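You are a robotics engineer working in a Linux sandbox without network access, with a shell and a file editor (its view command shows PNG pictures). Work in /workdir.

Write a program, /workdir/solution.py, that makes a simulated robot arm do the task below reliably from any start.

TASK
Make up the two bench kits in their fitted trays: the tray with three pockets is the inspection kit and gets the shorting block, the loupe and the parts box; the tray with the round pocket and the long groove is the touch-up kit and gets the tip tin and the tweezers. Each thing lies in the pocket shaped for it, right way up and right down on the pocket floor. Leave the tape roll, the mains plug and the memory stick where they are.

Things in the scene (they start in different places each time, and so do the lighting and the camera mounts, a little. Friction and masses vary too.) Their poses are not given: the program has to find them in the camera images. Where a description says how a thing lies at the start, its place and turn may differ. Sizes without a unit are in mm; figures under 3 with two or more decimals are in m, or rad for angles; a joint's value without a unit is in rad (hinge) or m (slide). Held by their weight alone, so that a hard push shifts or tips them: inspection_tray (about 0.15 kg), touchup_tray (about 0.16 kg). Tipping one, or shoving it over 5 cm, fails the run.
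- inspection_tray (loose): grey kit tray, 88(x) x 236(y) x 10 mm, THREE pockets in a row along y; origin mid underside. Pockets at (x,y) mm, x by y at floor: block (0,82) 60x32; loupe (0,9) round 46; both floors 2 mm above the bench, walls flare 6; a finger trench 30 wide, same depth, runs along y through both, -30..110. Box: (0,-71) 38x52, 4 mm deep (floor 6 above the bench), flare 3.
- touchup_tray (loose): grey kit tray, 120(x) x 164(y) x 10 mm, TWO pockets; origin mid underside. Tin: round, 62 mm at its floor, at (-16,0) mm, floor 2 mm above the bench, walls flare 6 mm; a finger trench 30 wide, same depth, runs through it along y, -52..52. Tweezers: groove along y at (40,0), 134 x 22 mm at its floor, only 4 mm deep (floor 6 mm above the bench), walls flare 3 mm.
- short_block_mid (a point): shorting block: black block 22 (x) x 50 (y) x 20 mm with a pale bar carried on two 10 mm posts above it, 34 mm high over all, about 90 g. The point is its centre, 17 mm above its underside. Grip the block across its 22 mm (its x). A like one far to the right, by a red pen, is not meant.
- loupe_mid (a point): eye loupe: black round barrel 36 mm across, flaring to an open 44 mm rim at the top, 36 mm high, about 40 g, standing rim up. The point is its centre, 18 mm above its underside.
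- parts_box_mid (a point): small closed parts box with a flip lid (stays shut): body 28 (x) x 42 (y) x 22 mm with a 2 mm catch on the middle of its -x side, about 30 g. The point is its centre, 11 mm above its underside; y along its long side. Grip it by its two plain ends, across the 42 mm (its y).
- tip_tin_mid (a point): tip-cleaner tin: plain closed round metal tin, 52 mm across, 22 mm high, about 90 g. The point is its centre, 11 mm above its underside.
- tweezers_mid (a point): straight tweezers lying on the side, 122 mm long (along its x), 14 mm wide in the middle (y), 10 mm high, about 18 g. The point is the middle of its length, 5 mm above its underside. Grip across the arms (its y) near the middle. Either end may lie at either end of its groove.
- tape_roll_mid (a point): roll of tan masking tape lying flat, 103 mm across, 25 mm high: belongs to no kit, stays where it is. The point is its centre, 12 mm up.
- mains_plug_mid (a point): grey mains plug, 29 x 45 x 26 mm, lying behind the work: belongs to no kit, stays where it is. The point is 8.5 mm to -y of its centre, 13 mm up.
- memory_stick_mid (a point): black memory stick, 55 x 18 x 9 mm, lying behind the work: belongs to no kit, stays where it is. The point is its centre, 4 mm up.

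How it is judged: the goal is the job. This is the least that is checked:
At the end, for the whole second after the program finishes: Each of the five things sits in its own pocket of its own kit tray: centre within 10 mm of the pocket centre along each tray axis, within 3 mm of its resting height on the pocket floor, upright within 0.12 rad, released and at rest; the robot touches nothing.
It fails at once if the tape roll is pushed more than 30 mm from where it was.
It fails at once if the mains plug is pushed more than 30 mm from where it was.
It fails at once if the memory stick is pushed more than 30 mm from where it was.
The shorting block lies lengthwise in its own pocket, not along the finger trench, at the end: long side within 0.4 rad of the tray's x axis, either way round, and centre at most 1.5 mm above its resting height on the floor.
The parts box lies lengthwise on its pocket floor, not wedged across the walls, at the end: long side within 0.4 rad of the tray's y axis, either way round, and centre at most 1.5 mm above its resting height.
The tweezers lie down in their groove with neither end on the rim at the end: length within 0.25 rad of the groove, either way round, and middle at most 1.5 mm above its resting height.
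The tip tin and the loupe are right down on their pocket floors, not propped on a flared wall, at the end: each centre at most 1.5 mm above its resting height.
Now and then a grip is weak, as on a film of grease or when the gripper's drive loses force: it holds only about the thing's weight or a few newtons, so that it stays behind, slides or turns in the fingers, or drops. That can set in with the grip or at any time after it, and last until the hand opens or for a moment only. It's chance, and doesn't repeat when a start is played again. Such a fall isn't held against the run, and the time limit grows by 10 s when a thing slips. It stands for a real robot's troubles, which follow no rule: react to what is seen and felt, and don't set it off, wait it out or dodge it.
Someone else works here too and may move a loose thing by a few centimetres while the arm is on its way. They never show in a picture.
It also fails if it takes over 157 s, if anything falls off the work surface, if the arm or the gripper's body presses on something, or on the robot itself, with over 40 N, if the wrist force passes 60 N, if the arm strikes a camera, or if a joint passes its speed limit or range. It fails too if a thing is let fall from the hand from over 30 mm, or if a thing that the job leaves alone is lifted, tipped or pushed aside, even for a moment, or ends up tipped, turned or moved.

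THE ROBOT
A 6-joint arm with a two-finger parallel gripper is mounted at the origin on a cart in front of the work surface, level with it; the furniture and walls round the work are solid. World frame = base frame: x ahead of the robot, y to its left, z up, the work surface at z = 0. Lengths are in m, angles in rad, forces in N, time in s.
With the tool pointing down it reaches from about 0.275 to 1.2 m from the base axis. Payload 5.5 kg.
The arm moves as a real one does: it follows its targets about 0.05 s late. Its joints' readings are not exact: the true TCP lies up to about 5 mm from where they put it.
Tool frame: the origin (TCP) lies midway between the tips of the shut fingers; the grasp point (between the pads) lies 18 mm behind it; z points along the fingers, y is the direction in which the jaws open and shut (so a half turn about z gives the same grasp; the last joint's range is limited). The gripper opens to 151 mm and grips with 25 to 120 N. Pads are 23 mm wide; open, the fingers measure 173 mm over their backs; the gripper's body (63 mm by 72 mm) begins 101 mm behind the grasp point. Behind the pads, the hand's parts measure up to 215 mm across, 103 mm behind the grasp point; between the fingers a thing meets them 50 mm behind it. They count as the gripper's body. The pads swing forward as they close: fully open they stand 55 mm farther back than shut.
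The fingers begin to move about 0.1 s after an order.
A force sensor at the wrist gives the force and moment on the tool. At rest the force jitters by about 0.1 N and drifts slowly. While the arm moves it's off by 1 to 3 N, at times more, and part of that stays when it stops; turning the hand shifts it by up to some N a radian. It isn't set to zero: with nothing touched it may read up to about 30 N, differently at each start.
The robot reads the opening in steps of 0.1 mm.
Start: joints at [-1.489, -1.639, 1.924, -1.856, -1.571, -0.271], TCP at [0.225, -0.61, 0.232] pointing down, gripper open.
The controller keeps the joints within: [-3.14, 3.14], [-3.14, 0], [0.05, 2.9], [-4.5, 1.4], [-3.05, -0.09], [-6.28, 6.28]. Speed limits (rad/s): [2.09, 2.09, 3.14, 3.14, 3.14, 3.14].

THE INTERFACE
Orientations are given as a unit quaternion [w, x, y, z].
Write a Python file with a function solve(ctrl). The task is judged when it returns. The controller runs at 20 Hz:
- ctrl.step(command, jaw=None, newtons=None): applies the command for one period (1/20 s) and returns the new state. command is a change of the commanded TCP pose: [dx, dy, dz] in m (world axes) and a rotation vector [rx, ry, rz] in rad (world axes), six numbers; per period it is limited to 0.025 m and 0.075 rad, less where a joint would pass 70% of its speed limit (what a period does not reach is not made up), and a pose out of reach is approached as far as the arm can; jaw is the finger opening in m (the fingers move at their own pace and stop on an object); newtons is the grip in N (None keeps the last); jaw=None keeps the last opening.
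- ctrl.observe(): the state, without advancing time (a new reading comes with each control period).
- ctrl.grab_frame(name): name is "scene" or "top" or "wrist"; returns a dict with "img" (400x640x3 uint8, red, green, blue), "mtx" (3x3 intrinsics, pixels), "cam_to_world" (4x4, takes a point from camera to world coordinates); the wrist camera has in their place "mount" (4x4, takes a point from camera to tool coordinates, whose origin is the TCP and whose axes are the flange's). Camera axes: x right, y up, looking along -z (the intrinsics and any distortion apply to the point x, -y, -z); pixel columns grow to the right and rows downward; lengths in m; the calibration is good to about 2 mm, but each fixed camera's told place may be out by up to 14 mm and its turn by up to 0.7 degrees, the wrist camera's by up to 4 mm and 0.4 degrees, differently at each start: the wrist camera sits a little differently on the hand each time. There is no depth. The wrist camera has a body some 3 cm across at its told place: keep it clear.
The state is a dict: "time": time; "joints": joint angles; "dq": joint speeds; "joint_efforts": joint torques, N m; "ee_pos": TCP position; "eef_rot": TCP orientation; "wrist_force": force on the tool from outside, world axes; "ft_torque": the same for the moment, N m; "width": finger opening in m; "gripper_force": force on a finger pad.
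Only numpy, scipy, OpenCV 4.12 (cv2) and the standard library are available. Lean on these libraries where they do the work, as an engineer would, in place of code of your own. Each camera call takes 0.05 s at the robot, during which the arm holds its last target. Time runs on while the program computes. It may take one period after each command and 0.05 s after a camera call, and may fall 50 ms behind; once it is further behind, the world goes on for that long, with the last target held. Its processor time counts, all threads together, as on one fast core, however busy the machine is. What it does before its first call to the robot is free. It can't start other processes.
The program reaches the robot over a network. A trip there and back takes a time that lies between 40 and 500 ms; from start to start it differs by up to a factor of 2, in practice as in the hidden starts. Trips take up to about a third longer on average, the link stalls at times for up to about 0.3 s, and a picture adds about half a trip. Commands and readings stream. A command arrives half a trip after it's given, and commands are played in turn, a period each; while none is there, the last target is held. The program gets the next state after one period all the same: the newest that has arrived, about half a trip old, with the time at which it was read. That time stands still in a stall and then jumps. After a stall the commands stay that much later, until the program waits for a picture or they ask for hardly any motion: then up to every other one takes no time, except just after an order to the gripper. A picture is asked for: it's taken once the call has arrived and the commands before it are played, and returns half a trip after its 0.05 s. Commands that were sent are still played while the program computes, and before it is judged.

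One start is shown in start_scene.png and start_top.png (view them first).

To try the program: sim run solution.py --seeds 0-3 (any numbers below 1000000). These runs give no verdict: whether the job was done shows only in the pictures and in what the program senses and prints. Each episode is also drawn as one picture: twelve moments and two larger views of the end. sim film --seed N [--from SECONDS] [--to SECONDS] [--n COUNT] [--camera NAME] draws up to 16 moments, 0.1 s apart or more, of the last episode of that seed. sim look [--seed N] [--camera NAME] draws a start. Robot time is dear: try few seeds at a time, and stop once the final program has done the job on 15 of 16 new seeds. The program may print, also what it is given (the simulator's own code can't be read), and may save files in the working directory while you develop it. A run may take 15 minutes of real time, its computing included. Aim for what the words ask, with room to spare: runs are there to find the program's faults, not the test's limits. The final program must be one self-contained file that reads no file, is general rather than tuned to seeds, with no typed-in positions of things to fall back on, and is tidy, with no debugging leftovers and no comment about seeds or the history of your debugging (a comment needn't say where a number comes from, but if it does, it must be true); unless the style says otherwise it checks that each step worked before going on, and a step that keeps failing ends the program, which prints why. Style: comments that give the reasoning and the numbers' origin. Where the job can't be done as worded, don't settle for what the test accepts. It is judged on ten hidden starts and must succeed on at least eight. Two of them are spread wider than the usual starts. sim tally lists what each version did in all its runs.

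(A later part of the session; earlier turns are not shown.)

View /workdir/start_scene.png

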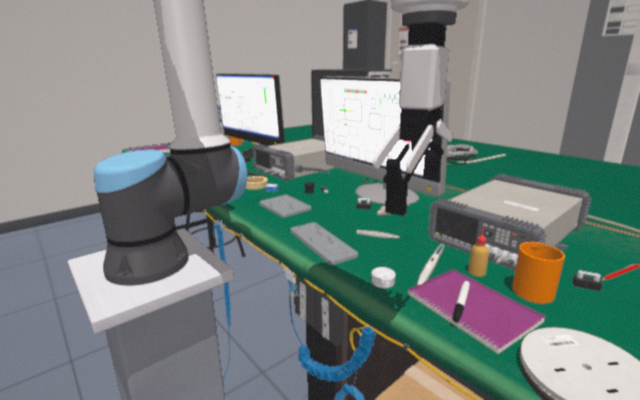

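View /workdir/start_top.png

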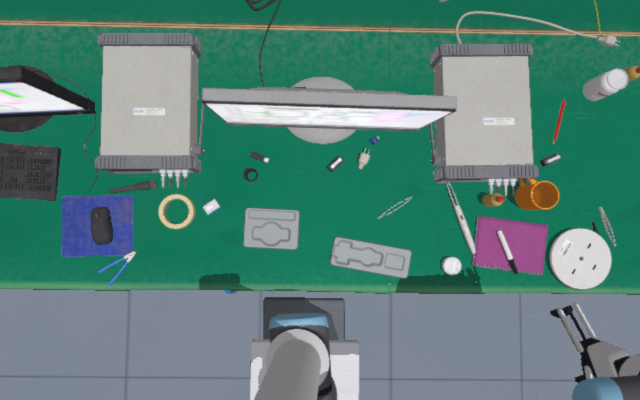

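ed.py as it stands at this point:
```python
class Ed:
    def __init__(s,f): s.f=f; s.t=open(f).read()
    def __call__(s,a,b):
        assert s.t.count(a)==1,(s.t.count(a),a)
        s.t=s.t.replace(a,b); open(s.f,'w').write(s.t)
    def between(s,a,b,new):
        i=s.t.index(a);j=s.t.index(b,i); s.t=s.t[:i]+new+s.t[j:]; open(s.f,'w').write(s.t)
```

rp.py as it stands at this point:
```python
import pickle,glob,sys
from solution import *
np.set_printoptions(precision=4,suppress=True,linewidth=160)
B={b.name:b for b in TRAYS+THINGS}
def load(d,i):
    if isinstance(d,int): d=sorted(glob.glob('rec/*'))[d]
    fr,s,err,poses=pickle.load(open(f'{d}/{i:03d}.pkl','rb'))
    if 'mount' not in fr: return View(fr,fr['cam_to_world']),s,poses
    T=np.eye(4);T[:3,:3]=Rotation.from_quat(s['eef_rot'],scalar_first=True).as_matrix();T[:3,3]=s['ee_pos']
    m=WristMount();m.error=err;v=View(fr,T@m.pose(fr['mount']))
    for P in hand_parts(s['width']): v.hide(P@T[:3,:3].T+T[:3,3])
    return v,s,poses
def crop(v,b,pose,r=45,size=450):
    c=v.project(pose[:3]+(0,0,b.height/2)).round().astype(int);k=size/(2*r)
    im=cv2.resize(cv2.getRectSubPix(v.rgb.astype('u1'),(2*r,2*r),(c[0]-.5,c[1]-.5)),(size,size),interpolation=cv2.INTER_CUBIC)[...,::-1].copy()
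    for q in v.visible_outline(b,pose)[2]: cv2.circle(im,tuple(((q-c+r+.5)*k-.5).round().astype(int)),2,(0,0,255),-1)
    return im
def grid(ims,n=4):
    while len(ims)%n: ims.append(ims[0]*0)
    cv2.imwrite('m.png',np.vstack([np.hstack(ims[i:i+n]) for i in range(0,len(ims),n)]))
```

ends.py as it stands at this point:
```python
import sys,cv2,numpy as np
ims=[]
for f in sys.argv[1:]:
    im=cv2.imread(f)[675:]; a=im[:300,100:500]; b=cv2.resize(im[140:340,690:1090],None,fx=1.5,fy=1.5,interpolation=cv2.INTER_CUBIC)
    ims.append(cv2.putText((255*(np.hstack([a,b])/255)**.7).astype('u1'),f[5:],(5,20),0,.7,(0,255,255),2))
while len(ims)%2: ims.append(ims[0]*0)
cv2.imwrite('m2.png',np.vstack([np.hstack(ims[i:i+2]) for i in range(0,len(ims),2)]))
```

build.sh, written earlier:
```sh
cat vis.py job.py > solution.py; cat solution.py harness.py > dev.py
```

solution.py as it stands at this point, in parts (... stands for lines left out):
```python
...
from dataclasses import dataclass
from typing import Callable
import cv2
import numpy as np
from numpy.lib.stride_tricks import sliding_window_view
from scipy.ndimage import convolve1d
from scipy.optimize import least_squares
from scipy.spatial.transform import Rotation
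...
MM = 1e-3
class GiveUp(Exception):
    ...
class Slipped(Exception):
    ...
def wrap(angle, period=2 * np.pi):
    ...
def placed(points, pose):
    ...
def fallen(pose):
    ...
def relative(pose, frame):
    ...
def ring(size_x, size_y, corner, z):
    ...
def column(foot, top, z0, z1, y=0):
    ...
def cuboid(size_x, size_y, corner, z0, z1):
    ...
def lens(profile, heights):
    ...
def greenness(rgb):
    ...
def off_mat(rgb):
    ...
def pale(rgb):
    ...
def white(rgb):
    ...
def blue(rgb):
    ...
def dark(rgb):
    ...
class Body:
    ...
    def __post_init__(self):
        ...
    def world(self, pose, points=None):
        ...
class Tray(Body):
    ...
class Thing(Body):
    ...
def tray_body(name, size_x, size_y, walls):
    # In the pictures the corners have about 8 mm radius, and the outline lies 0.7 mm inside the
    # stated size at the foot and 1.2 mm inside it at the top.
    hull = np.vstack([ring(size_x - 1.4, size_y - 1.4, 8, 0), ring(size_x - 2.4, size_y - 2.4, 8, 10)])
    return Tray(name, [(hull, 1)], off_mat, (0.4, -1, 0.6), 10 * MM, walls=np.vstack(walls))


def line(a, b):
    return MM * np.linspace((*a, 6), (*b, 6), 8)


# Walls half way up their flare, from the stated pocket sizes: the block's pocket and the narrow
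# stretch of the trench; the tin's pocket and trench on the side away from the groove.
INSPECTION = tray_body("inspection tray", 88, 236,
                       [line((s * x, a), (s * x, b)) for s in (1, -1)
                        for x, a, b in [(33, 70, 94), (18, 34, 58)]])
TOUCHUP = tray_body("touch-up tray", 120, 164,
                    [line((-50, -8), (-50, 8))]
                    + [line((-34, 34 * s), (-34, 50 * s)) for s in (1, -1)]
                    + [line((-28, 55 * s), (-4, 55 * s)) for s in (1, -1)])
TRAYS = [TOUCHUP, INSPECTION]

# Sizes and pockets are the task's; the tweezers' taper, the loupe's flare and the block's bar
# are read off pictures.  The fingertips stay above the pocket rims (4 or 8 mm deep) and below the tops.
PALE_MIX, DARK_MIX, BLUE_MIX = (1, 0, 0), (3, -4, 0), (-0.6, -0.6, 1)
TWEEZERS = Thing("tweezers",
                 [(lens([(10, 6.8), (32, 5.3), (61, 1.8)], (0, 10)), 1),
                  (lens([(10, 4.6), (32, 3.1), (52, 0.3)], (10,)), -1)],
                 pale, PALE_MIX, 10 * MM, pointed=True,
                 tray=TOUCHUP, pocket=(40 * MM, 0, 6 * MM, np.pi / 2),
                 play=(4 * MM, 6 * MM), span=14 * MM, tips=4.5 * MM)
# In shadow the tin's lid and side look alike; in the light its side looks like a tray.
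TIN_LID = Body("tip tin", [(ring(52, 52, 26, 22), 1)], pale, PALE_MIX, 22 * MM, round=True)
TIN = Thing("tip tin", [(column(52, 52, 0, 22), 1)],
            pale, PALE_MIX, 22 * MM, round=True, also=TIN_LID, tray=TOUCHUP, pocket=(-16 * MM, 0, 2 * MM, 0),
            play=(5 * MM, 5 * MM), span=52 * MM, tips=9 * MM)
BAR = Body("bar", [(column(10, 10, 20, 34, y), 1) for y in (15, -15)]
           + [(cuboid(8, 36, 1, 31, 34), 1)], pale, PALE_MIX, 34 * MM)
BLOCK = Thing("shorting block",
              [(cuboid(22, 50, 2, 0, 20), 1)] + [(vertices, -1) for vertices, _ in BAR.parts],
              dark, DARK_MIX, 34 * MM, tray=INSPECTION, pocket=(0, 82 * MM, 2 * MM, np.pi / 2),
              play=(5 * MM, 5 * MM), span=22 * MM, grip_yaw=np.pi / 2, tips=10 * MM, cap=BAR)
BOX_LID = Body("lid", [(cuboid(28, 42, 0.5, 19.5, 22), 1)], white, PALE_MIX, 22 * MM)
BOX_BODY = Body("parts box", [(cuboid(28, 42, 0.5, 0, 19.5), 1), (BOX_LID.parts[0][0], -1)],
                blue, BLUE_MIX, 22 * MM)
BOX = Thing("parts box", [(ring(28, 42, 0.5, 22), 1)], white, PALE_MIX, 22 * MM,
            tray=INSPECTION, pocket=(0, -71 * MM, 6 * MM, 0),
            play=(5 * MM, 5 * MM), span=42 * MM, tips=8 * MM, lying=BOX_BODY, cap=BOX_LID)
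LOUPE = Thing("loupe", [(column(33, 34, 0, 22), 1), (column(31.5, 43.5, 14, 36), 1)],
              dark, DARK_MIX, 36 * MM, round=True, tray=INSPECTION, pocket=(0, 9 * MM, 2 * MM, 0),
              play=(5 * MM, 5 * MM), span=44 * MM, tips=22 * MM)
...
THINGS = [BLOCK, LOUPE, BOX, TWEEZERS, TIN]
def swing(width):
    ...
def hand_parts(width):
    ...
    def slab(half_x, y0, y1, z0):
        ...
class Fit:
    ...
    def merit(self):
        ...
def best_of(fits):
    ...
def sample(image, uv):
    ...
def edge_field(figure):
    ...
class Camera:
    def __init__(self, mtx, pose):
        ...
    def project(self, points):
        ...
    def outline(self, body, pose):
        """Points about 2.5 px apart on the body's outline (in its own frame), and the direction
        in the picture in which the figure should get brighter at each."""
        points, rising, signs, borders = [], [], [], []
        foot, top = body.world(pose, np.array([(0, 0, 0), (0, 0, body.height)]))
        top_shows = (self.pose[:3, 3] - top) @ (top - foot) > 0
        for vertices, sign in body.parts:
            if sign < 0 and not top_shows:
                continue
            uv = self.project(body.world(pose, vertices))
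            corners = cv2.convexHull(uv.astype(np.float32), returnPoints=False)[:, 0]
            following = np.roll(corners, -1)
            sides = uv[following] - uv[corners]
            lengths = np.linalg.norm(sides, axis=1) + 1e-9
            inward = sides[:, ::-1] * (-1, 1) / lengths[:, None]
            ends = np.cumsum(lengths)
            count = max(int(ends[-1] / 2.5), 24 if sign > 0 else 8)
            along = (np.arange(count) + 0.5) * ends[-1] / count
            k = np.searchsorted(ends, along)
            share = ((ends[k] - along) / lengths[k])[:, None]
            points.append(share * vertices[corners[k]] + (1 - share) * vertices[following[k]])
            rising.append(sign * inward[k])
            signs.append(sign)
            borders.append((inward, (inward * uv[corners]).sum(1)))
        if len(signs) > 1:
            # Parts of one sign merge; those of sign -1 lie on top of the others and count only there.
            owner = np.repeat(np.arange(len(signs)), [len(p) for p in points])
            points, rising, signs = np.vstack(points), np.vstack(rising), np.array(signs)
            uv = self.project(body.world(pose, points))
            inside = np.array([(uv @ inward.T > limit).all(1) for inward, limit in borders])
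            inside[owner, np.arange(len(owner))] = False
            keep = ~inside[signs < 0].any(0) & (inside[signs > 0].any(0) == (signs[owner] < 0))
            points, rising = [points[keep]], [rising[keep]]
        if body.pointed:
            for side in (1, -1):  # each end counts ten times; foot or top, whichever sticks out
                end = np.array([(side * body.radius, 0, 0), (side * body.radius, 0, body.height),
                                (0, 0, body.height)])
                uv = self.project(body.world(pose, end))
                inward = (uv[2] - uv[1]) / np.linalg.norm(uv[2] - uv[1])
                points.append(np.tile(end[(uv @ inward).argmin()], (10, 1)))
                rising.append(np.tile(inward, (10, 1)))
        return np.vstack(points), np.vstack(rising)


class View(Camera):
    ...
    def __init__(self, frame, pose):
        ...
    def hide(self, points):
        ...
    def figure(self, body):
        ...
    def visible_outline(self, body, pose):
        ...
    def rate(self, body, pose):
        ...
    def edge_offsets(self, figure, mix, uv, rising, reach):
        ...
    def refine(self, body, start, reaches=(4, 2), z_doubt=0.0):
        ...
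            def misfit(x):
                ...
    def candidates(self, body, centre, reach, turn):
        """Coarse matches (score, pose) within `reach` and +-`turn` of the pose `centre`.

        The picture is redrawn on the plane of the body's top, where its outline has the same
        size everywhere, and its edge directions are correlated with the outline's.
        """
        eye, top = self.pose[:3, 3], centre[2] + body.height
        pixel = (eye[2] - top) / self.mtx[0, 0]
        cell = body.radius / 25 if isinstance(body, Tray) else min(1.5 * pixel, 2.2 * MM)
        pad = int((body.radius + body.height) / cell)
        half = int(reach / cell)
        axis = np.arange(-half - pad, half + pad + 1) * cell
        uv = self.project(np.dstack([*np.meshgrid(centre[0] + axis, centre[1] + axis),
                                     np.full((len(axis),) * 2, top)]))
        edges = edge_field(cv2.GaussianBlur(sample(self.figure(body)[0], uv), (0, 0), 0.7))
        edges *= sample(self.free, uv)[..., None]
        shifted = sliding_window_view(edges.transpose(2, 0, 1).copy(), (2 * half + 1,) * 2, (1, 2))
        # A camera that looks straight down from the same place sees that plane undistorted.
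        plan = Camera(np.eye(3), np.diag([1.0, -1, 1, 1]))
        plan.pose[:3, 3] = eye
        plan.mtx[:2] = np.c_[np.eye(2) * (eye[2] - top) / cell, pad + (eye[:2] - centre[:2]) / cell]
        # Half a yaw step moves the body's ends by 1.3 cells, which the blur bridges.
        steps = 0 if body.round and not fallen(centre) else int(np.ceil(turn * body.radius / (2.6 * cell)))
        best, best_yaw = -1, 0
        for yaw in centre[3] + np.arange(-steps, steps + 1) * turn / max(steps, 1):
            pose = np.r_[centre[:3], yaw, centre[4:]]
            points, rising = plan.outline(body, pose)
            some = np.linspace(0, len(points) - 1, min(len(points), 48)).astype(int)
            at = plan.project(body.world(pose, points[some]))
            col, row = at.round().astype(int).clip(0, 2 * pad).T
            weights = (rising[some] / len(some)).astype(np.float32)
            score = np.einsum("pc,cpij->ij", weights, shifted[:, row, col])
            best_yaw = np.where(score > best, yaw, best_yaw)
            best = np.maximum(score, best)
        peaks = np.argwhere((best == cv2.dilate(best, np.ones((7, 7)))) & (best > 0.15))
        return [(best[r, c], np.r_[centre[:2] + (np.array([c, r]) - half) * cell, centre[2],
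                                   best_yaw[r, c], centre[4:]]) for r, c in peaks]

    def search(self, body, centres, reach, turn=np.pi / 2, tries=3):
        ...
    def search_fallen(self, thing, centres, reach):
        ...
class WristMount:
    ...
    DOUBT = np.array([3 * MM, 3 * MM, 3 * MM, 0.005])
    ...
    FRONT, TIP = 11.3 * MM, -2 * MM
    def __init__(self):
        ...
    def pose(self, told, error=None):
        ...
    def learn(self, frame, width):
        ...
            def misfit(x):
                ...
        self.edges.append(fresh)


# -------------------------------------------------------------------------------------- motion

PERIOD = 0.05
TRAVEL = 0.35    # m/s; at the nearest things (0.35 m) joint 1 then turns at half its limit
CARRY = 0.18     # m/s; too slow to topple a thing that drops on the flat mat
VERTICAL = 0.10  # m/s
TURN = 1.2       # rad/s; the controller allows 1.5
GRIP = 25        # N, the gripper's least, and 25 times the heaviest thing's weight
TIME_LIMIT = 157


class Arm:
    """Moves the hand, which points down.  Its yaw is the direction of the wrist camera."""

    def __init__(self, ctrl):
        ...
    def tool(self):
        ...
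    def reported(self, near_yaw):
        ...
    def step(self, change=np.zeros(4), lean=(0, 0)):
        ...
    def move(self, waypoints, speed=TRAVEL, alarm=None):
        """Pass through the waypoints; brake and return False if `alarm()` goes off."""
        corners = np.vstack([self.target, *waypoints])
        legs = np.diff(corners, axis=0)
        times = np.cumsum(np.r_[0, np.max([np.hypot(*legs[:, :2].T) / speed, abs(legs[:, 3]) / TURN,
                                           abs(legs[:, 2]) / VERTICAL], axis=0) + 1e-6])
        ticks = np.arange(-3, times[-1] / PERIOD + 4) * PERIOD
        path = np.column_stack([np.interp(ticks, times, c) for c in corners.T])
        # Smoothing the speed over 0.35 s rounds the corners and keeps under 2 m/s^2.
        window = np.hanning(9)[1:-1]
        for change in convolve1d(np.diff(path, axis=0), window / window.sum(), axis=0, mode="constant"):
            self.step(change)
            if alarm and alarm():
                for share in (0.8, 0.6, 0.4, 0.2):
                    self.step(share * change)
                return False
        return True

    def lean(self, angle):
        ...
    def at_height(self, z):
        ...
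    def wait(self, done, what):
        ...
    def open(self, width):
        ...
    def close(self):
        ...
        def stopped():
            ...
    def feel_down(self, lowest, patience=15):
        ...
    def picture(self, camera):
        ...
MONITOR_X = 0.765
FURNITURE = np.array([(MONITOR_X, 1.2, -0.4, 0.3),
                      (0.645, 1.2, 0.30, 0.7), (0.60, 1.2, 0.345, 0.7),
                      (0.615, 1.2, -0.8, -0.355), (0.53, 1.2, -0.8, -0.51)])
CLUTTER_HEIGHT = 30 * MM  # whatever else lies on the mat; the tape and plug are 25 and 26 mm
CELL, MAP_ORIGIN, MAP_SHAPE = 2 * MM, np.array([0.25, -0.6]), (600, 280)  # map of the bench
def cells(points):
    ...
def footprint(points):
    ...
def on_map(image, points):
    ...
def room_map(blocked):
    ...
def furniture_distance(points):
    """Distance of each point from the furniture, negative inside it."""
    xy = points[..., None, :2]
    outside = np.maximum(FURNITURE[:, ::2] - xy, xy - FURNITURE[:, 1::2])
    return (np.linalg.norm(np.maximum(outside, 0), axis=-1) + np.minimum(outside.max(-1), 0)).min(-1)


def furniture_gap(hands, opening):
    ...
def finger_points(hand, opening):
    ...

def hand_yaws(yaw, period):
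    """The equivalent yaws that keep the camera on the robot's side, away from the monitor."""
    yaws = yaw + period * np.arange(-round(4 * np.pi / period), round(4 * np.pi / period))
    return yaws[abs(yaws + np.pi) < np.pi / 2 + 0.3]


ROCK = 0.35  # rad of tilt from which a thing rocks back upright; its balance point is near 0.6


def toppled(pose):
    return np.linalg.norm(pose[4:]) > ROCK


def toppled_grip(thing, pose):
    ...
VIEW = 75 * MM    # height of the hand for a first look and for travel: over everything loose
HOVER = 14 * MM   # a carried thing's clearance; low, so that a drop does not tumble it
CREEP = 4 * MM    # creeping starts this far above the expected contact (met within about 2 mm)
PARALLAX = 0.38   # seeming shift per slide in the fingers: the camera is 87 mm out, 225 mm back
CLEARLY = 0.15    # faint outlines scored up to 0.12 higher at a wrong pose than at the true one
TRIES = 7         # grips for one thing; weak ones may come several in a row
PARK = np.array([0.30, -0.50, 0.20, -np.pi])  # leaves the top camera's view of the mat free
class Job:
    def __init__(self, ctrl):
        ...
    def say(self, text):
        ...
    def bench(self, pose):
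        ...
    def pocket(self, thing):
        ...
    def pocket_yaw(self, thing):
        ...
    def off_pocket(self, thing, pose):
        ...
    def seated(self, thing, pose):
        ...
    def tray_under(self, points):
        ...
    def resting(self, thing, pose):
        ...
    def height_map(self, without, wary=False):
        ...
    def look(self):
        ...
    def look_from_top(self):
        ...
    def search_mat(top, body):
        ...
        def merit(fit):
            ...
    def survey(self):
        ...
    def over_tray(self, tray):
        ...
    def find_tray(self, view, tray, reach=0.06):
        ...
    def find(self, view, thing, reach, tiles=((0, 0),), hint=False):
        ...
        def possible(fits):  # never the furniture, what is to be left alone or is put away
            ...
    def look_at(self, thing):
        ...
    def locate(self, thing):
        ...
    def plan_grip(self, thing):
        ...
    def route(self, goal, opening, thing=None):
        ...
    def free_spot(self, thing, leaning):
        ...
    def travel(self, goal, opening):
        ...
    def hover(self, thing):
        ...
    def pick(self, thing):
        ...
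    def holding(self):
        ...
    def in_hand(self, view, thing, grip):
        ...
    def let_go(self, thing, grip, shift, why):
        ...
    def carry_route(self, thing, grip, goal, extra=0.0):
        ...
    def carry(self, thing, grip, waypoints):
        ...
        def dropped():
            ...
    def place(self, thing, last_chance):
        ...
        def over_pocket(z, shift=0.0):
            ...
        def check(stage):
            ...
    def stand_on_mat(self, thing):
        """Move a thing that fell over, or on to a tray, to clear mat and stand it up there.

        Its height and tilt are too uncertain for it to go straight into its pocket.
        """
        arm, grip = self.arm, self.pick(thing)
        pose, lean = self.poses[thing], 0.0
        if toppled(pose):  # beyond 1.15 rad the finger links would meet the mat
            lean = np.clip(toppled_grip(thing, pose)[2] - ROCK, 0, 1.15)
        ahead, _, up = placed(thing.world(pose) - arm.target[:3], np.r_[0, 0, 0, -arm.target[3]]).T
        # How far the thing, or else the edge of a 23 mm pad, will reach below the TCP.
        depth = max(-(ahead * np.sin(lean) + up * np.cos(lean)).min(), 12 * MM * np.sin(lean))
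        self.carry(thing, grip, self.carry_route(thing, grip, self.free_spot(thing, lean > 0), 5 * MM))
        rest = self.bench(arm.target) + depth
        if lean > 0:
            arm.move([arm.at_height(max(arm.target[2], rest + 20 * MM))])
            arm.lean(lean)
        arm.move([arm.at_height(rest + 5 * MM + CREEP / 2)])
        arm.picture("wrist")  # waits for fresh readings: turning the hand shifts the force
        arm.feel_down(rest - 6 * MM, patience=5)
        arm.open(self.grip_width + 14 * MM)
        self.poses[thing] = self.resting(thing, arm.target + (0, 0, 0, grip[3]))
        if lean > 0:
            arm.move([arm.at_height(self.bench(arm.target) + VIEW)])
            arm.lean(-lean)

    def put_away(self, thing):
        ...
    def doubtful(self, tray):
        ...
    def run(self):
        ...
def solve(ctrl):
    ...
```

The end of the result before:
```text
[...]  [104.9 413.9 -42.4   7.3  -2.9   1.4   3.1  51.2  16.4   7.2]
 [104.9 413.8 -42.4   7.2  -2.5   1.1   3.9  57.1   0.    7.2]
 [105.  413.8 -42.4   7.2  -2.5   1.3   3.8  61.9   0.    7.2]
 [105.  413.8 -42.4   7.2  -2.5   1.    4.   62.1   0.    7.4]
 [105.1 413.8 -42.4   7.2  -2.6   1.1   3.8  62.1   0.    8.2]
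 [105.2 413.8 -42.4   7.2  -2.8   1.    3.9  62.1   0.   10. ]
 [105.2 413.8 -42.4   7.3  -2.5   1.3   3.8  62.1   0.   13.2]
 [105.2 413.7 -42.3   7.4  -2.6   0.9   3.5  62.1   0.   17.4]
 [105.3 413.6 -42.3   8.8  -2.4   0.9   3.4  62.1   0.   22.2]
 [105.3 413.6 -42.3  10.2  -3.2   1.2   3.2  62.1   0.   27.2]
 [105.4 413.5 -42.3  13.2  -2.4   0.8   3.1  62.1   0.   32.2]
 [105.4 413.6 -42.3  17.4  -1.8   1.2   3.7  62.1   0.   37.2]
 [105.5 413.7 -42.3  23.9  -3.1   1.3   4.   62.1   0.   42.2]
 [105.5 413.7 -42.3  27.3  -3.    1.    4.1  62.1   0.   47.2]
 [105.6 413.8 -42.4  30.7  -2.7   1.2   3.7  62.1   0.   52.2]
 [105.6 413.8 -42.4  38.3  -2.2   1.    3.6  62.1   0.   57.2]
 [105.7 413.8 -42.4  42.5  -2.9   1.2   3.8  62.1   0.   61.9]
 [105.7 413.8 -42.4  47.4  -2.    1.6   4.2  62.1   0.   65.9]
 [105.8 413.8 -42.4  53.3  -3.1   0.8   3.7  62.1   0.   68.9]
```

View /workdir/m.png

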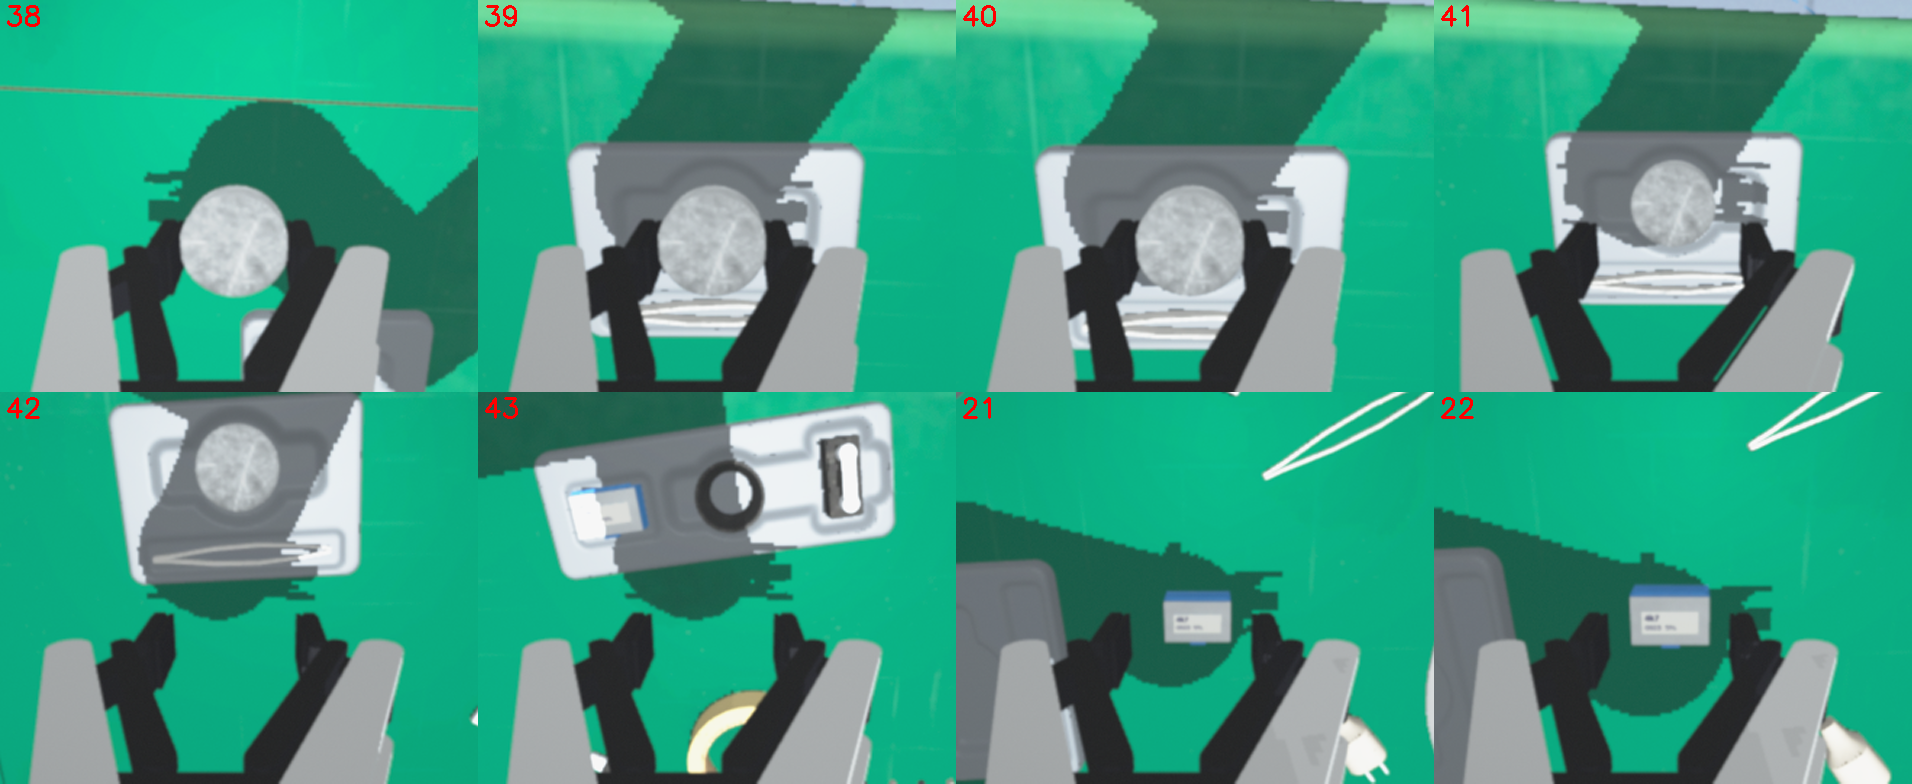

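```bash
cd /workdir && cat > e6.py <<'E'
from ed import Ed
r=Ed('vis.py')
r('''        if thing.cap:
            fits = [Fit(f.pose, 0.7 * f.score + 0.3 * self.rate(thing.cap, f.pose).merit, f.seen)
                    for f in fits]
''','''        if thing.cap:
            weight = 0.15 if thing is BOX else 0.3  # the box's hinge may hide its lid
            for fit in fits:
                fit.score += weight * (self.rate(thing.cap, fit.pose).merit - fit.score)
''')
r('''    def visible_outline(''','''    def shows_blue(self, pose):
        """Whether any blue shows where the box would be; a tray's corner can look like its lid."""
        uv = self.project(BOX.world(pose))
        (left, top), (right, bottom) = np.maximum([uv.min(0) - 3, uv.max(0) + 4], 0).astype(int)
        return (self.figure(BOX_BODY)[0][top:bottom, left:right] > 0.6).any()

    def visible_outline(''')
r=Ed('job.py')
r('''            return [f for f in fits
                    if furniture_distance(f.pose) > 0 and not on_map(taken, f.pose).any()]
''','''            return [f for f in fits
                    if furniture_distance(f.pose) > 0 and not on_map(taken, f.pose).any()
                    and (thing is not BOX or view.shows_blue(f.pose))]
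''')
E
python3 e6.py; sh build.sh; cat > t6.py <<'E'
from rp import *
import re,os
for d in sorted(glob.glob('rec/*'))[4:]:
    if not os.path.exists(d+'/log.txt'): continue
    best={}
    for l in open(d+'/log.txt'):
        m=re.search(r'#(\d+)\s+fit (parts box) \[(.*?)\] sc (\S+) seen (\S+)',l)
        if m and int(m[1])>1:
            k=int(m[1]);p=np.array(m[3].split(),float);sc=float(m[4])
            if sc>best.get(k,(0,))[0]: best[k]=(sc,p)
    out=[]
    for i,(sc,p) in best.items():
        v,s,_=load(d,i);uv=v.project(BOX.world(p));(l,t),(r,b)=np.maximum([uv.min(0) - 3, uv.max(0) + 4], 0).astype(int)
        out.append('%d:%.2f/%.2f'%(i,sc,v.figure(BOX_BODY)[0][t:b,l:r].max()))
    print(d[-8:],' '.join(out))
d='rec/1799231665_9cd2dc84'
for i in (18,19):
    v,s,p=load(d,i);f=best_of(v.search_fallen(BOX,[p['parts box']],.06));print(f)
E
python3 t6.py; awk 'length>100 {print FILENAME": "FNR": "length}' vis.py job.py; python3 -m pyflakes solution.py
```

```text
d76fc0b2 16:0.98/1.00 17:0.98/1.00 18:0.99/1.00 19:0.98/1.00 20:0.95/1.00 32:0.93/0.96
7b2af9a7 16:0.98/1.00 17:0.97/1.00 18:0.99/1.00 19:0.97/1.00 20:0.86/0.99 40:0.97/0.91
05cef962 16:0.98/1.00 17:0.98/1.00 18:0.98/1.00 19:0.81/1.00 20:0.78/1.00 33:0.97/0.96
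f69124e5 15:0.98/1.00 16:0.98/1.00 17:0.99/1.00 18:0.81/1.00 19:0.85/1.00 20:0.88/1.00 32:0.97/0.88
1fa4c880 
47f649ef 
d5cad59d 
1fa4c880 30:0.70/0.99 31:0.70/1.00 32:0.71/1.00 33:0.99/1.00 35:0.77/1.00 36:0.74/1.00 37:0.68/1.00 38:0.77/1.00 39:0.75/1.00 40:0.70/1.00 41:0.99/1.00 42:0.98/1.00 43:0.95/0.99 56:0.93/0.96
d5cad59d 28:0.77/1.00 29:0.42/1.00 30:0.69/1.00 31:0.60/1.00 32:0.65/1.00 33:0.93/0.93 34:0.75/1.00 35:0.60/1.00 36:0.68/1.00 37:0.93/0.94 38:0.75/1.00 39:0.58/1.00 40:0.67/1.00 41:0.92/0.94 42:0.74/1.00 43:0.57/1.00 44:0.67/1.00 45:0.93/0.94 46:0.70/1.00 47:0.51/1.00 48:0.68/1.00 49:0.59/1.00 50:0.67/1.00 51:0.93/0.94 52:0.75/1.00
47f649ef 26:0.73/1.00 27:0.64/1.00 28:0.73/1.00 29:0.64/1.00 30:0.71/1.00 31:0.65/1.00 32:0.70/1.00 33:0.65/1.00 34:0.70/1.00 35:0.65/1.00 36:0.70/1.00 37:0.70/1.00 38:0.57/1.00 39:0.75/1.00 40:0.61/1.00 41:0.76/1.00
a0ae61cc 25:0.76/0.99 26:0.73/1.00 27:0.96/1.00 29:0.83/1.00 30:0.70/1.00 31:0.73/1.00 32:0.39/0.99 33:0.43/0.96 34:0.75/0.92 35:0.79/0.98 36:0.80/0.96 38:0.69/0.95 39:0.65/0.97 40:0.69/0.96 41:0.68/0.97 42:0.71/0.97 43:0.48/0.97 44:0.68/0.98 45:0.46/0.97 46:0.69/0.98
e94b5d21 15:0.99/1.00 16:0.98/1.00 17:0.99/1.00 19:0.62/1.00 20:0.57/1.00 22:0.94/1.00 23:0.81/1.00 24:0.55/1.00 25:0.43/1.00 26:0.51/1.00 27:0.68/0.24 28:0.68/0.26 29:0.72/0.26 30:0.72/0.25 31:0.72/0.26 32:0.73/0.25 33:0.67/0.24 34:0.71/0.26 35:0.72/0.25 36:0.72/0.26 37:0.76/0.25 38:0.67/0.24 39:0.72/0.26 40:0.72/0.26 41:0.71/0.26 42:0.76/0.25 43:0.67/0.24 44:0.72/0.26 45:0.72/0.26 46:0.72/0.26 47:0.76/0.25 48:0.67/0.24
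322ecab3 15:0.98/1.00 16:0.98/1.00 17:0.98/1.00 19:0.98/1.00 20:0.98/1.00 21:0.99/1.00 22:0.98/1.00 23:0.94/0.99 53:0.81/0.97
33e57964 14:0.98/1.00 15:0.98/1.00 16:0.99/1.00 18:0.89/0.99 19:0.86/1.00 21:0.98/1.00 22:0.98/1.00 23:0.99/1.00 24:0.98/1.00 25:0.96/1.00
f5f02813 14:0.98/1.00 15:0.99/1.00 17:0.90/1.00 18:0.94/1.00 19:0.94/1.00 21:0.99/1.00 22:0.98/1.00 23:0.99/1.00 24:0.77/1.00 25:0.82/1.00 43:0.92/0.98
9cd2dc84 15:0.98/1.00 16:0.99/1.00 18:0.89/1.00 19:0.92/1.00 20:0.67/0.18 21:0.65/0.18 22:0.68/0.18 23:0.64/0.18 24:0.68/0.18 25:0.65/0.18 26:0.68/0.18 27:0.65/0.18 28:0.68/0.18 29:0.65/0.18 30:0.68/0.18 31:0.64/0.19 32:0.67/0.18
Fit(pose=array([ 0.4995,  0.1822, -0.0025, -1.601 , -0.0114,  1.5982]), score=np.float64(0.7605582404026112), seen=np.float64(1.0))
Fit(pose=array([ 0.5024,  0.1851, -0.0025, -1.6334, -0.0722,  1.6396]), score=np.float64(0.8338834443939733), seen=np.float64(1.0))
vis.py: 163: 103
vis.py: 183: 104
vis.py: 194: 109
vis.py: 304: 102
vis.py: 435: 107
job.py: 93: 104
job.py: 206: 101
job.py: 748: 103
```

```bash
cd /workdir && cat > e7.py <<'E'
from ed import Ed
r=Ed('vis.py')
r('''    hull = np.vstack([ring(size_x - 1.4, size_y - 1.4, 8, 0), ring(size_x - 2.4, size_y - 2.4, 8, 10)])
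''','''    hull = np.vstack([ring(size_x - 1.4, size_y - 1.4, 8, 0),
                      ring(size_x - 2.4, size_y - 2.4, 8, 10)])
''')
r.between('''# Sizes and pockets are the task's''','PALE_MIX, DARK_MIX','''# Sizes and pockets are the task's; the tweezers' taper, the loupe's flare, the block's bar and
# the box's lid are read off pictures.  The fingertips stay above the pocket rims (4 or 8 mm deep)
# and below the things' tops.
''')
r('''round=True, also=TIN_LID, tray=TOUCHUP, pocket=(-16 * MM, 0, 2 * MM, 0),
''','''round=True, also=TIN_LID,
            tray=TOUCHUP, pocket=(-16 * MM, 0, 2 * MM, 0),
''')
r('''            count = max(int(ends''','''            count = max(int(ends''')
r('''        steps = 0 if body.round and not fallen(centre) else int(np.ceil(turn * body.radius / (2.6 * cell)))
''','''        any_yaw = body.round and not fallen(centre)
        steps = 0 if any_yaw else int(np.ceil(turn * body.radius / (2.6 * cell)))
''')
r('''            # Parts of one sign merge; those of sign -1 lie on top of the others and count only there.''','''            # Parts of one sign merge; those of sign -1 lie on the others and count only there.''')
r('''        plan.mtx[:2] = np.c_[np.eye(2) * (eye[2] - top) / cell, pad + (eye[:2] - centre[:2]) / cell]
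''','''        plan.mtx[:2] = np.c_[np.eye(2) * (eye[2] - top) / cell, pad + (eye - centre[:3])[:2] / cell]
''')
r=Ed('job.py')
r('''        for change in convolve1d(np.diff(path, axis=0), window / window.sum(), axis=0, mode="constant"):
''','''        changes = convolve1d(np.diff(path, axis=0), window / window.sum(), axis=0, mode="constant")
        for change in changes:
''')
r('''    return (np.linalg.norm(np.maximum(outside, 0), axis=-1) + np.minimum(outside.max(-1), 0)).min(-1)
''','''    distances = np.linalg.norm(np.maximum(outside, 0), axis=-1) + np.minimum(outside.max(-1), 0)
    return distances.min(-1)
''')
r('''        self.carry(thing, grip, self.carry_route(thing, grip, self.free_spot(thing, lean > 0), 5 * MM))
''','''        spot = self.free_spot(thing, lean > 0)
        self.carry(thing, grip, self.carry_route(thing, grip, spot, extra=5 * MM))
''')
r('''too slow to topple a thing that drops on the flat mat''','''slow, so that a thing that drops is not flung along''')
r('''the gripper's least, and 25 times the heaviest''','''the gripper's least, yet over 25 times the heaviest''')
r('''ROCK = 0.35  # rad of tilt from which a thing rocks back upright; its balance point is near 0.6
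''','''# Tilt from which a thing safely rocks back upright.  The block, the slimmest, balances at
# atan(11 / 17) = 0.57 rad even if its mass were centred half way up.
ROCK = 0.35
''')
E
python3 e7.py; sh build.sh; awk 'length>100 {print FILENAME": "FNR": "length}' solution.py; python3 - <<'E'
import ast,re
s=open('/workdir/solution.py').read();t=ast.parse(s)
names=[n.name for n in ast.walk(t) if isinstance(n,(ast.FunctionDef,ast.ClassDef))]+[n.id for n in ast.walk(t) if isinstance(n,ast.Name) and isinstance(n.ctx,ast.Store)]
print({n for n in names if len(re.findall(r'\b'+n+r'\b',s))<2})
E
sim run solution.py --seeds 100-103 2>&1 | tail -100
```

```text
{'__post_init__', 'solve'}
seed 100: ran (66.23 s, 1.44 s of it while the program computed)
  peaks (forces smoothed over 0.04 s; joint_speed as a share of its limit): {'wrist_N': 18.56, 'joint_speed': 0.58}
  printed:
      12.9 s  shorting block: floor felt +0.6 mm from its expected height
      14.9 s  shorting block: in its pocket, +0.3, -0.3 mm and +0.00 rad off centre
      24.3 s  loupe: floor felt +1.3 mm from its expected height
      26.2 s  loupe: in its pocket, +0.1, -0.1 mm and +0.00 rad off centre
      34.2 s  parts box: floor felt +0.9 mm from its expected height
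      36.2 s  parts box: in its pocket, +0.2, -0.3 mm and -0.01 rad off centre
      47.8 s  tweezers: floor felt +0.5 mm from its expected height
      49.8 s  tweezers: in its pocket, +0.3, +1.4 mm and +0.00 rad off centre
      60.2 s  tip tin: floor felt +1.0 mm from its expected height
      62.3 s  tip tin: in its pocket, -0.2, -0.3 mm and +0.00 rad off centre
      64.7 s  both kits are made up
seed 101: ran (76.2 s, 1.36 s of it while the program computed)
  peaks (forces smoothed over 0.04 s; joint_speed as a share of its limit): {'wrist_N': 29.07, 'joint_speed': 0.56}
  printed:
      15.0 s  shorting block: floor felt +0.9 mm from its expected height
      17.0 s  shorting block: in its pocket, +0.6, -0.1 mm and +0.00 rad off centre
      26.8 s  loupe: floor felt +0.7 mm from its expected height
      28.9 s  loupe: in its pocket, -0.2, -0.6 mm and +0.00 rad off centre
      37.9 s  parts box: floor felt +0.8 mm from its expected height
      39.9 s  parts box: in its pocket, -0.4, -0.2 mm and +0.01 rad off centre
      47.6 s  tweezers: slipped on lifting
      57.9 s  tweezers: floor felt +1.3 mm from its expected height
      59.9 s  tweezers: in its pocket, -0.0, -0.6 mm and +0.00 rad off centre
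      70.0 s  tip tin: floor felt +1.7 mm from its expected height
      72.1 s  tip tin: in its pocket, +0.8, +0.0 mm and +0.00 rad off centre
      74.8 s  both kits are made up
seed 102: stopped at 29.27 s: the arm or the gripper's body pressed on something with over 40 N (arm wrist2 on monitor_right_c2) (29.27 s, 1.32 s of it while the program computed)
  peaks (forces smoothed over 0.04 s; joint_speed as a share of its limit): {'wrist_N': 10.13, 'joint_speed': 0.6}; upsets: ['short_block was moved 26 mm at 4.8 s']
  printed:
      13.8 s  shorting block: floor felt +1.0 mm from its expected height
      15.8 s  shorting block: in its pocket, +0.3, -0.4 mm and +0.01 rad off centre
      25.7 s  loupe: floor felt +1.2 mm from its expected height
      27.7 s  loupe: in its pocket, +0.1, +0.1 mm and +0.00 rad off centre
seed 103: ran (85.94 s, 1.45 s of it while the program computed)
  peaks (forces smoothed over 0.04 s; joint_speed as a share of its limit): {'wrist_N': 16.91, 'joint_speed': 0.58}; upsets: ['short_block was moved 18 mm at 4.7 s']
  printed:
      13.0 s  shorting block: dropped on the way
      21.3 s  shorting block: floor felt +0.7 mm from its expected height
      23.5 s  shorting block: in its pocket, -0.4, -0.1 mm and -0.01 rad off centre
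      31.3 s  loupe: floor felt +1.2 mm from its expected height
      33.4 s  loupe: in its pocket, +0.2, -0.2 mm and +0.00 rad off centre
      41.5 s  parts box: floor felt +0.7 mm from its expected height
      43.6 s  parts box: in its pocket, +0.2, -0.2 mm and +0.01 rad off centre
      52.0 s  tweezers: slipped on lifting
      63.3 s  tweezers: floor felt +0.8 mm from its expected height
      65.7 s  tweezers: in its pocket, +0.2, +0.1 mm and -0.00 rad off centre
      79.5 s  tip tin: floor felt +0.9 mm from its expected height
      82.0 s  tip tin: in its pocket, -0.1, -0.1 mm and +0.00 rad off centre
      84.6 s  both kits are made up
seed 100 drawn, picture: /workdir/pics/film_29_100.png
seed 101 drawn, picture: /workdir/pics/film_29_101.png
seed 102 drawn, picture: /workdir/pics/film_29_102.png
seed 103 drawn, picture: /workdir/pics/film_29_103.png
4 run
```

```bash
cd /workdir && sim film --seed 102 --from 27.5 --to 29.3 --n 4 --camera scene; sim film --help | head -30; python3 ends.py pics/film_29_10[0-3].png; ls pics | tail -8
```

View /workdir/pics/film_29_102.png

View /workdir/m2.png

```text
picture: /workdir/pics/part_1_102.png
usage: sim film [-h] [--seed SEED] [--from START] [--to STOP] [--n N]
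                [--camera CAMERA]

options:
  -h, --help       show this help message and exit
  --seed SEED
  --from START
  --to STOP
  --n N
  --camera CAMERA
look_43.png
look_5.png
look_6.png
look_7.png
look_8.png
look_9.png
part_0_7.png
part_1_102.png
```

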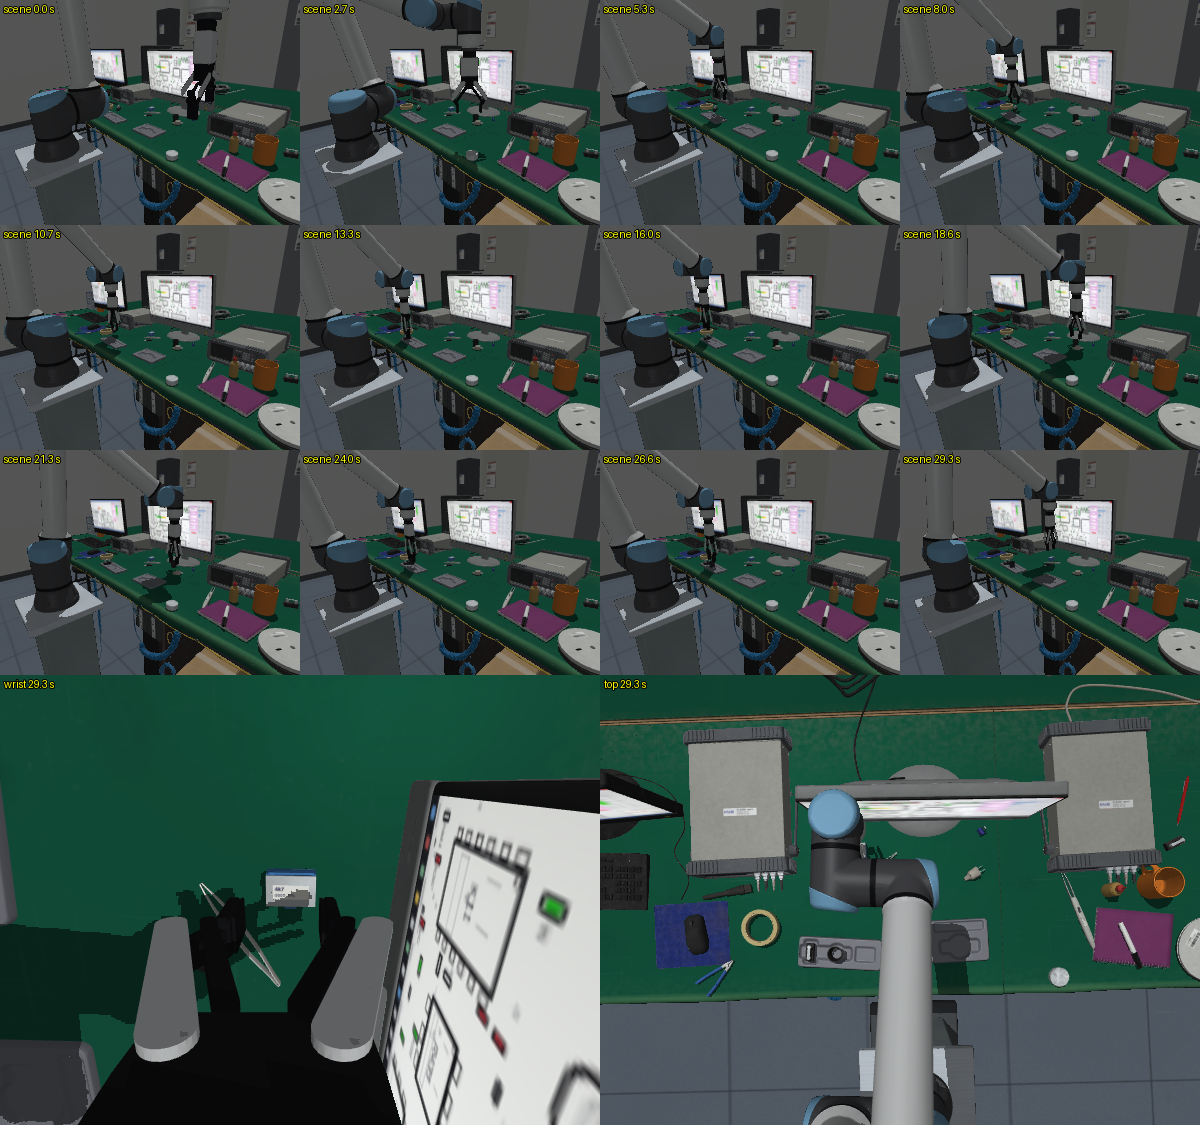

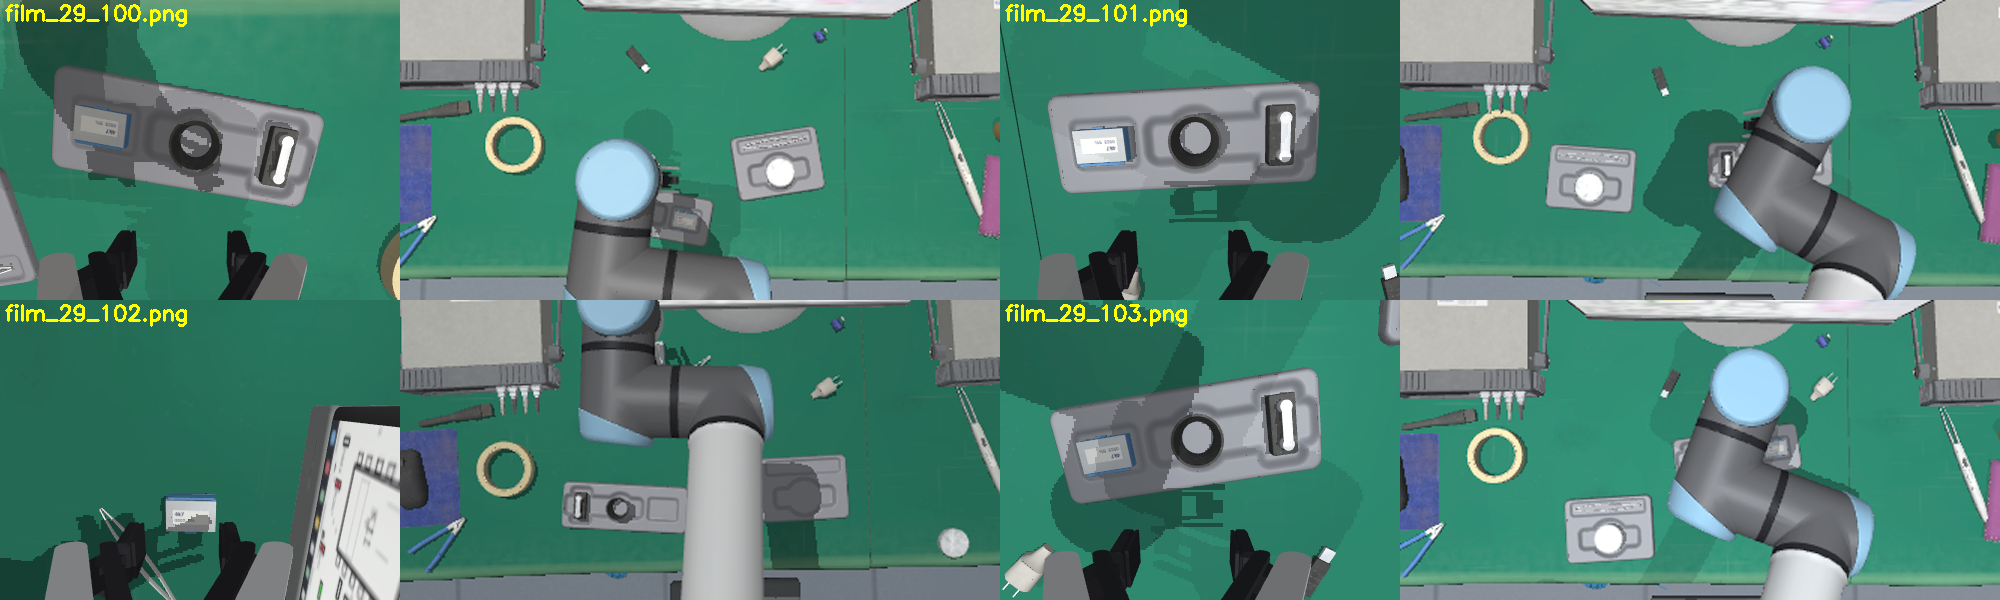

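```bash
cd /workdir && sim look --seed 102 --camera top; sim look --seed 102 --camera scene; ls tops | head -3; ls d; python3 - <<'E'
import pickle,numpy as np
np.set_printoptions(precision=4,suppress=True)
p=pickle.load(open('/workdir/d/p0.pkl','rb'));print(p[0]); 
for k,f in p[1].items(): print(k,f['mtx'],f.get('cam_to_world'))
E
ls -t pics | head -3
```

```bash
cd /workdir && cat > t7.py <<'E'
from rp import *
f0=pickle.load(open('d/p0.pkl','rb'))[1]['top'];R=[]
for i in range(42):
    f=dict(f0,img=cv2.imread(f'tops/s{i}.png')[...,::-1].copy());v=View(f,f['cam_to_world'])
    for b in TRAYS+[TIN, BOX, LOUPE, BLOCK, TWEEZERS]:
        p=Job.search_mat(v,b);v.hide(b.world(p));R.append((p[0],p[1],p[3],i,b.name))
for r in sorted(R)[::-1][:20]: print('%.3f %.3f %.2f %d %s'%r)
# arm poses reached in recorded runs
for d in sorted(glob.glob('rec/*')):
    L=[x for s in glob.glob(d+'/s*.st') for x in pickle.load(open(s,'rb'))]
    if L: L=np.array(L);k=L[:,1].argmax();print(d[-8:],L[k,1:4],L[k,12])
E
python3 t7.py
```

```text
picture: /workdir/pics/look_44.png
picture: /workdir/pics/look_45.png
s0.png
s1.png
s10.png
M0.pkl
p0.pkl
p1.pkl
shut.png
{'time': 0.0, 'joints': array([-1.489 , -1.6387,  1.9242, -1.8563, -1.5708, -0.2711]), 'dq': array([ 0.0013, -0.0002, -0.0019, -0.0013, -0.001 , -0.0003]), 'joint_efforts': array([  0.0208, -39.9873, -47.2895,  -4.5595,  -0.0042,   0.0101]), 'ee_pos': array([ 0.2246, -0.61  ,  0.232 ]), 'eef_rot': array([-0.    ,  0.8202, -0.572 , -0.    ]), 'wrist_force': array([ 2.8567,  5.238 , -8.7575]), 'ft_torque': array([ 0.1741, -0.0141,  0.0497]), 'gripper_force': 0.0, 'width': 0.150818}
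top [[451.4172   0.     308.5957]
 [  0.     451.4172 193.56  ]
 [  0.       0.       1.    ]] [[-0.003   0.9982 -0.0603  0.507 ]
 [-1.     -0.0029  0.001   0.031 ]
 [ 0.0009  0.0603  0.9982  1.3611]
 [ 0.      0.      0.      1.    ]]
scene [[369.4621   0.     322.3728]
 [  0.     369.4621 191.9807]
 [  0.       0.       1.    ]] [[ 0.7543  0.2303 -0.6148 -0.2067]
 [-0.6555  0.2119 -0.7249 -0.911 ]
 [-0.0367  0.9498  0.3108  0.4398]
 [ 0.      0.      0.      1.    ]]
wrist [[316.6351   0.     317.7889]
 [  0.     316.6351 201.1436]
 [  0.       0.       1.    ]] None
look_45.png
look_44.png
part_1_102.png
```

```text
0.736 -0.115 1.12 34 parts box
0.733 0.183 1.09 7 tweezers
0.721 -0.108 -0.23 1 shorting block
0.717 -0.058 1.51 2 tweezers
0.715 0.068 1.14 36 parts box
0.715 0.111 0.44 25 shorting block
0.708 0.039 -1.55 18 tweezers
0.706 0.151 0.14 17 parts box
0.705 0.150 -0.00 34 tip tin
0.703 0.055 0.10 24 parts box
0.703 -0.096 -0.52 17 tweezers
0.699 0.091 -0.00 12 loupe
0.697 0.244 -0.02 31 parts box
0.697 -0.028 0.00 10 tip tin
0.696 0.015 -0.13 28 shorting block
0.696 0.059 -0.00 21 loupe
0.694 -0.019 0.00 32 loupe
0.692 -0.223 0.00 27 tip tin
0.691 0.048 -0.00 31 loupe
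0.690 -0.127 1.41 35 tweezers
772b9ace [0.6186 0.2284 0.1   ] -3.1439148478526806
772b9ace [0.6631 0.168  0.0696] -4.005618247934912
772b9ace [0.6352 0.2503 0.0678] -3.8505464375013085
772b9ace [ 0.6935 -0.0772  0.0687] -1.6592405120713618
d76fc0b2 [0.6353 0.2503 0.0679] -3.8507134064705038
7b2af9a7 [0.6879 0.1485 0.0628] -3.676413345714083
05cef962 [ 0.6935 -0.0772  0.0691] -1.6590442590193482
f69124e5 [ 0.6858 -0.1325  0.0338] -1.813585012048082
1fa4c880 [ 0.5969 -0.0516  0.0054] -1.7350986487190632
47f649ef [0.614  0.3827 0.0731] -3.2139196233435037
d5cad59d [ 0.567  -0.1044  0.0653] -4.312279086637364
1fa4c880 [0.6338 0.2582 0.0056] -3.403819931099828
d5cad59d [ 0.62   -0.0008  0.16  ] -3.129699281373861
47f649ef [0.5709 0.1604 0.0059] -3.8488302109970194
a0ae61cc [0.6678 0.1414 0.0709] -2.3904600500056334
e94b5d21 [ 0.6573 -0.0308  0.0077] -2.5407885832942334
322ecab3 [ 0.6751 -0.064   0.0251] -1.4243461065572451
33e57964 [0.6874 0.0741 0.0148] -3.260934398073208
f5f02813 [0.6785 0.1208 0.0671] -2.6555114897085694
9cd2dc84 [0.6042 0.0401 0.1   ] -3.175985993678456
```

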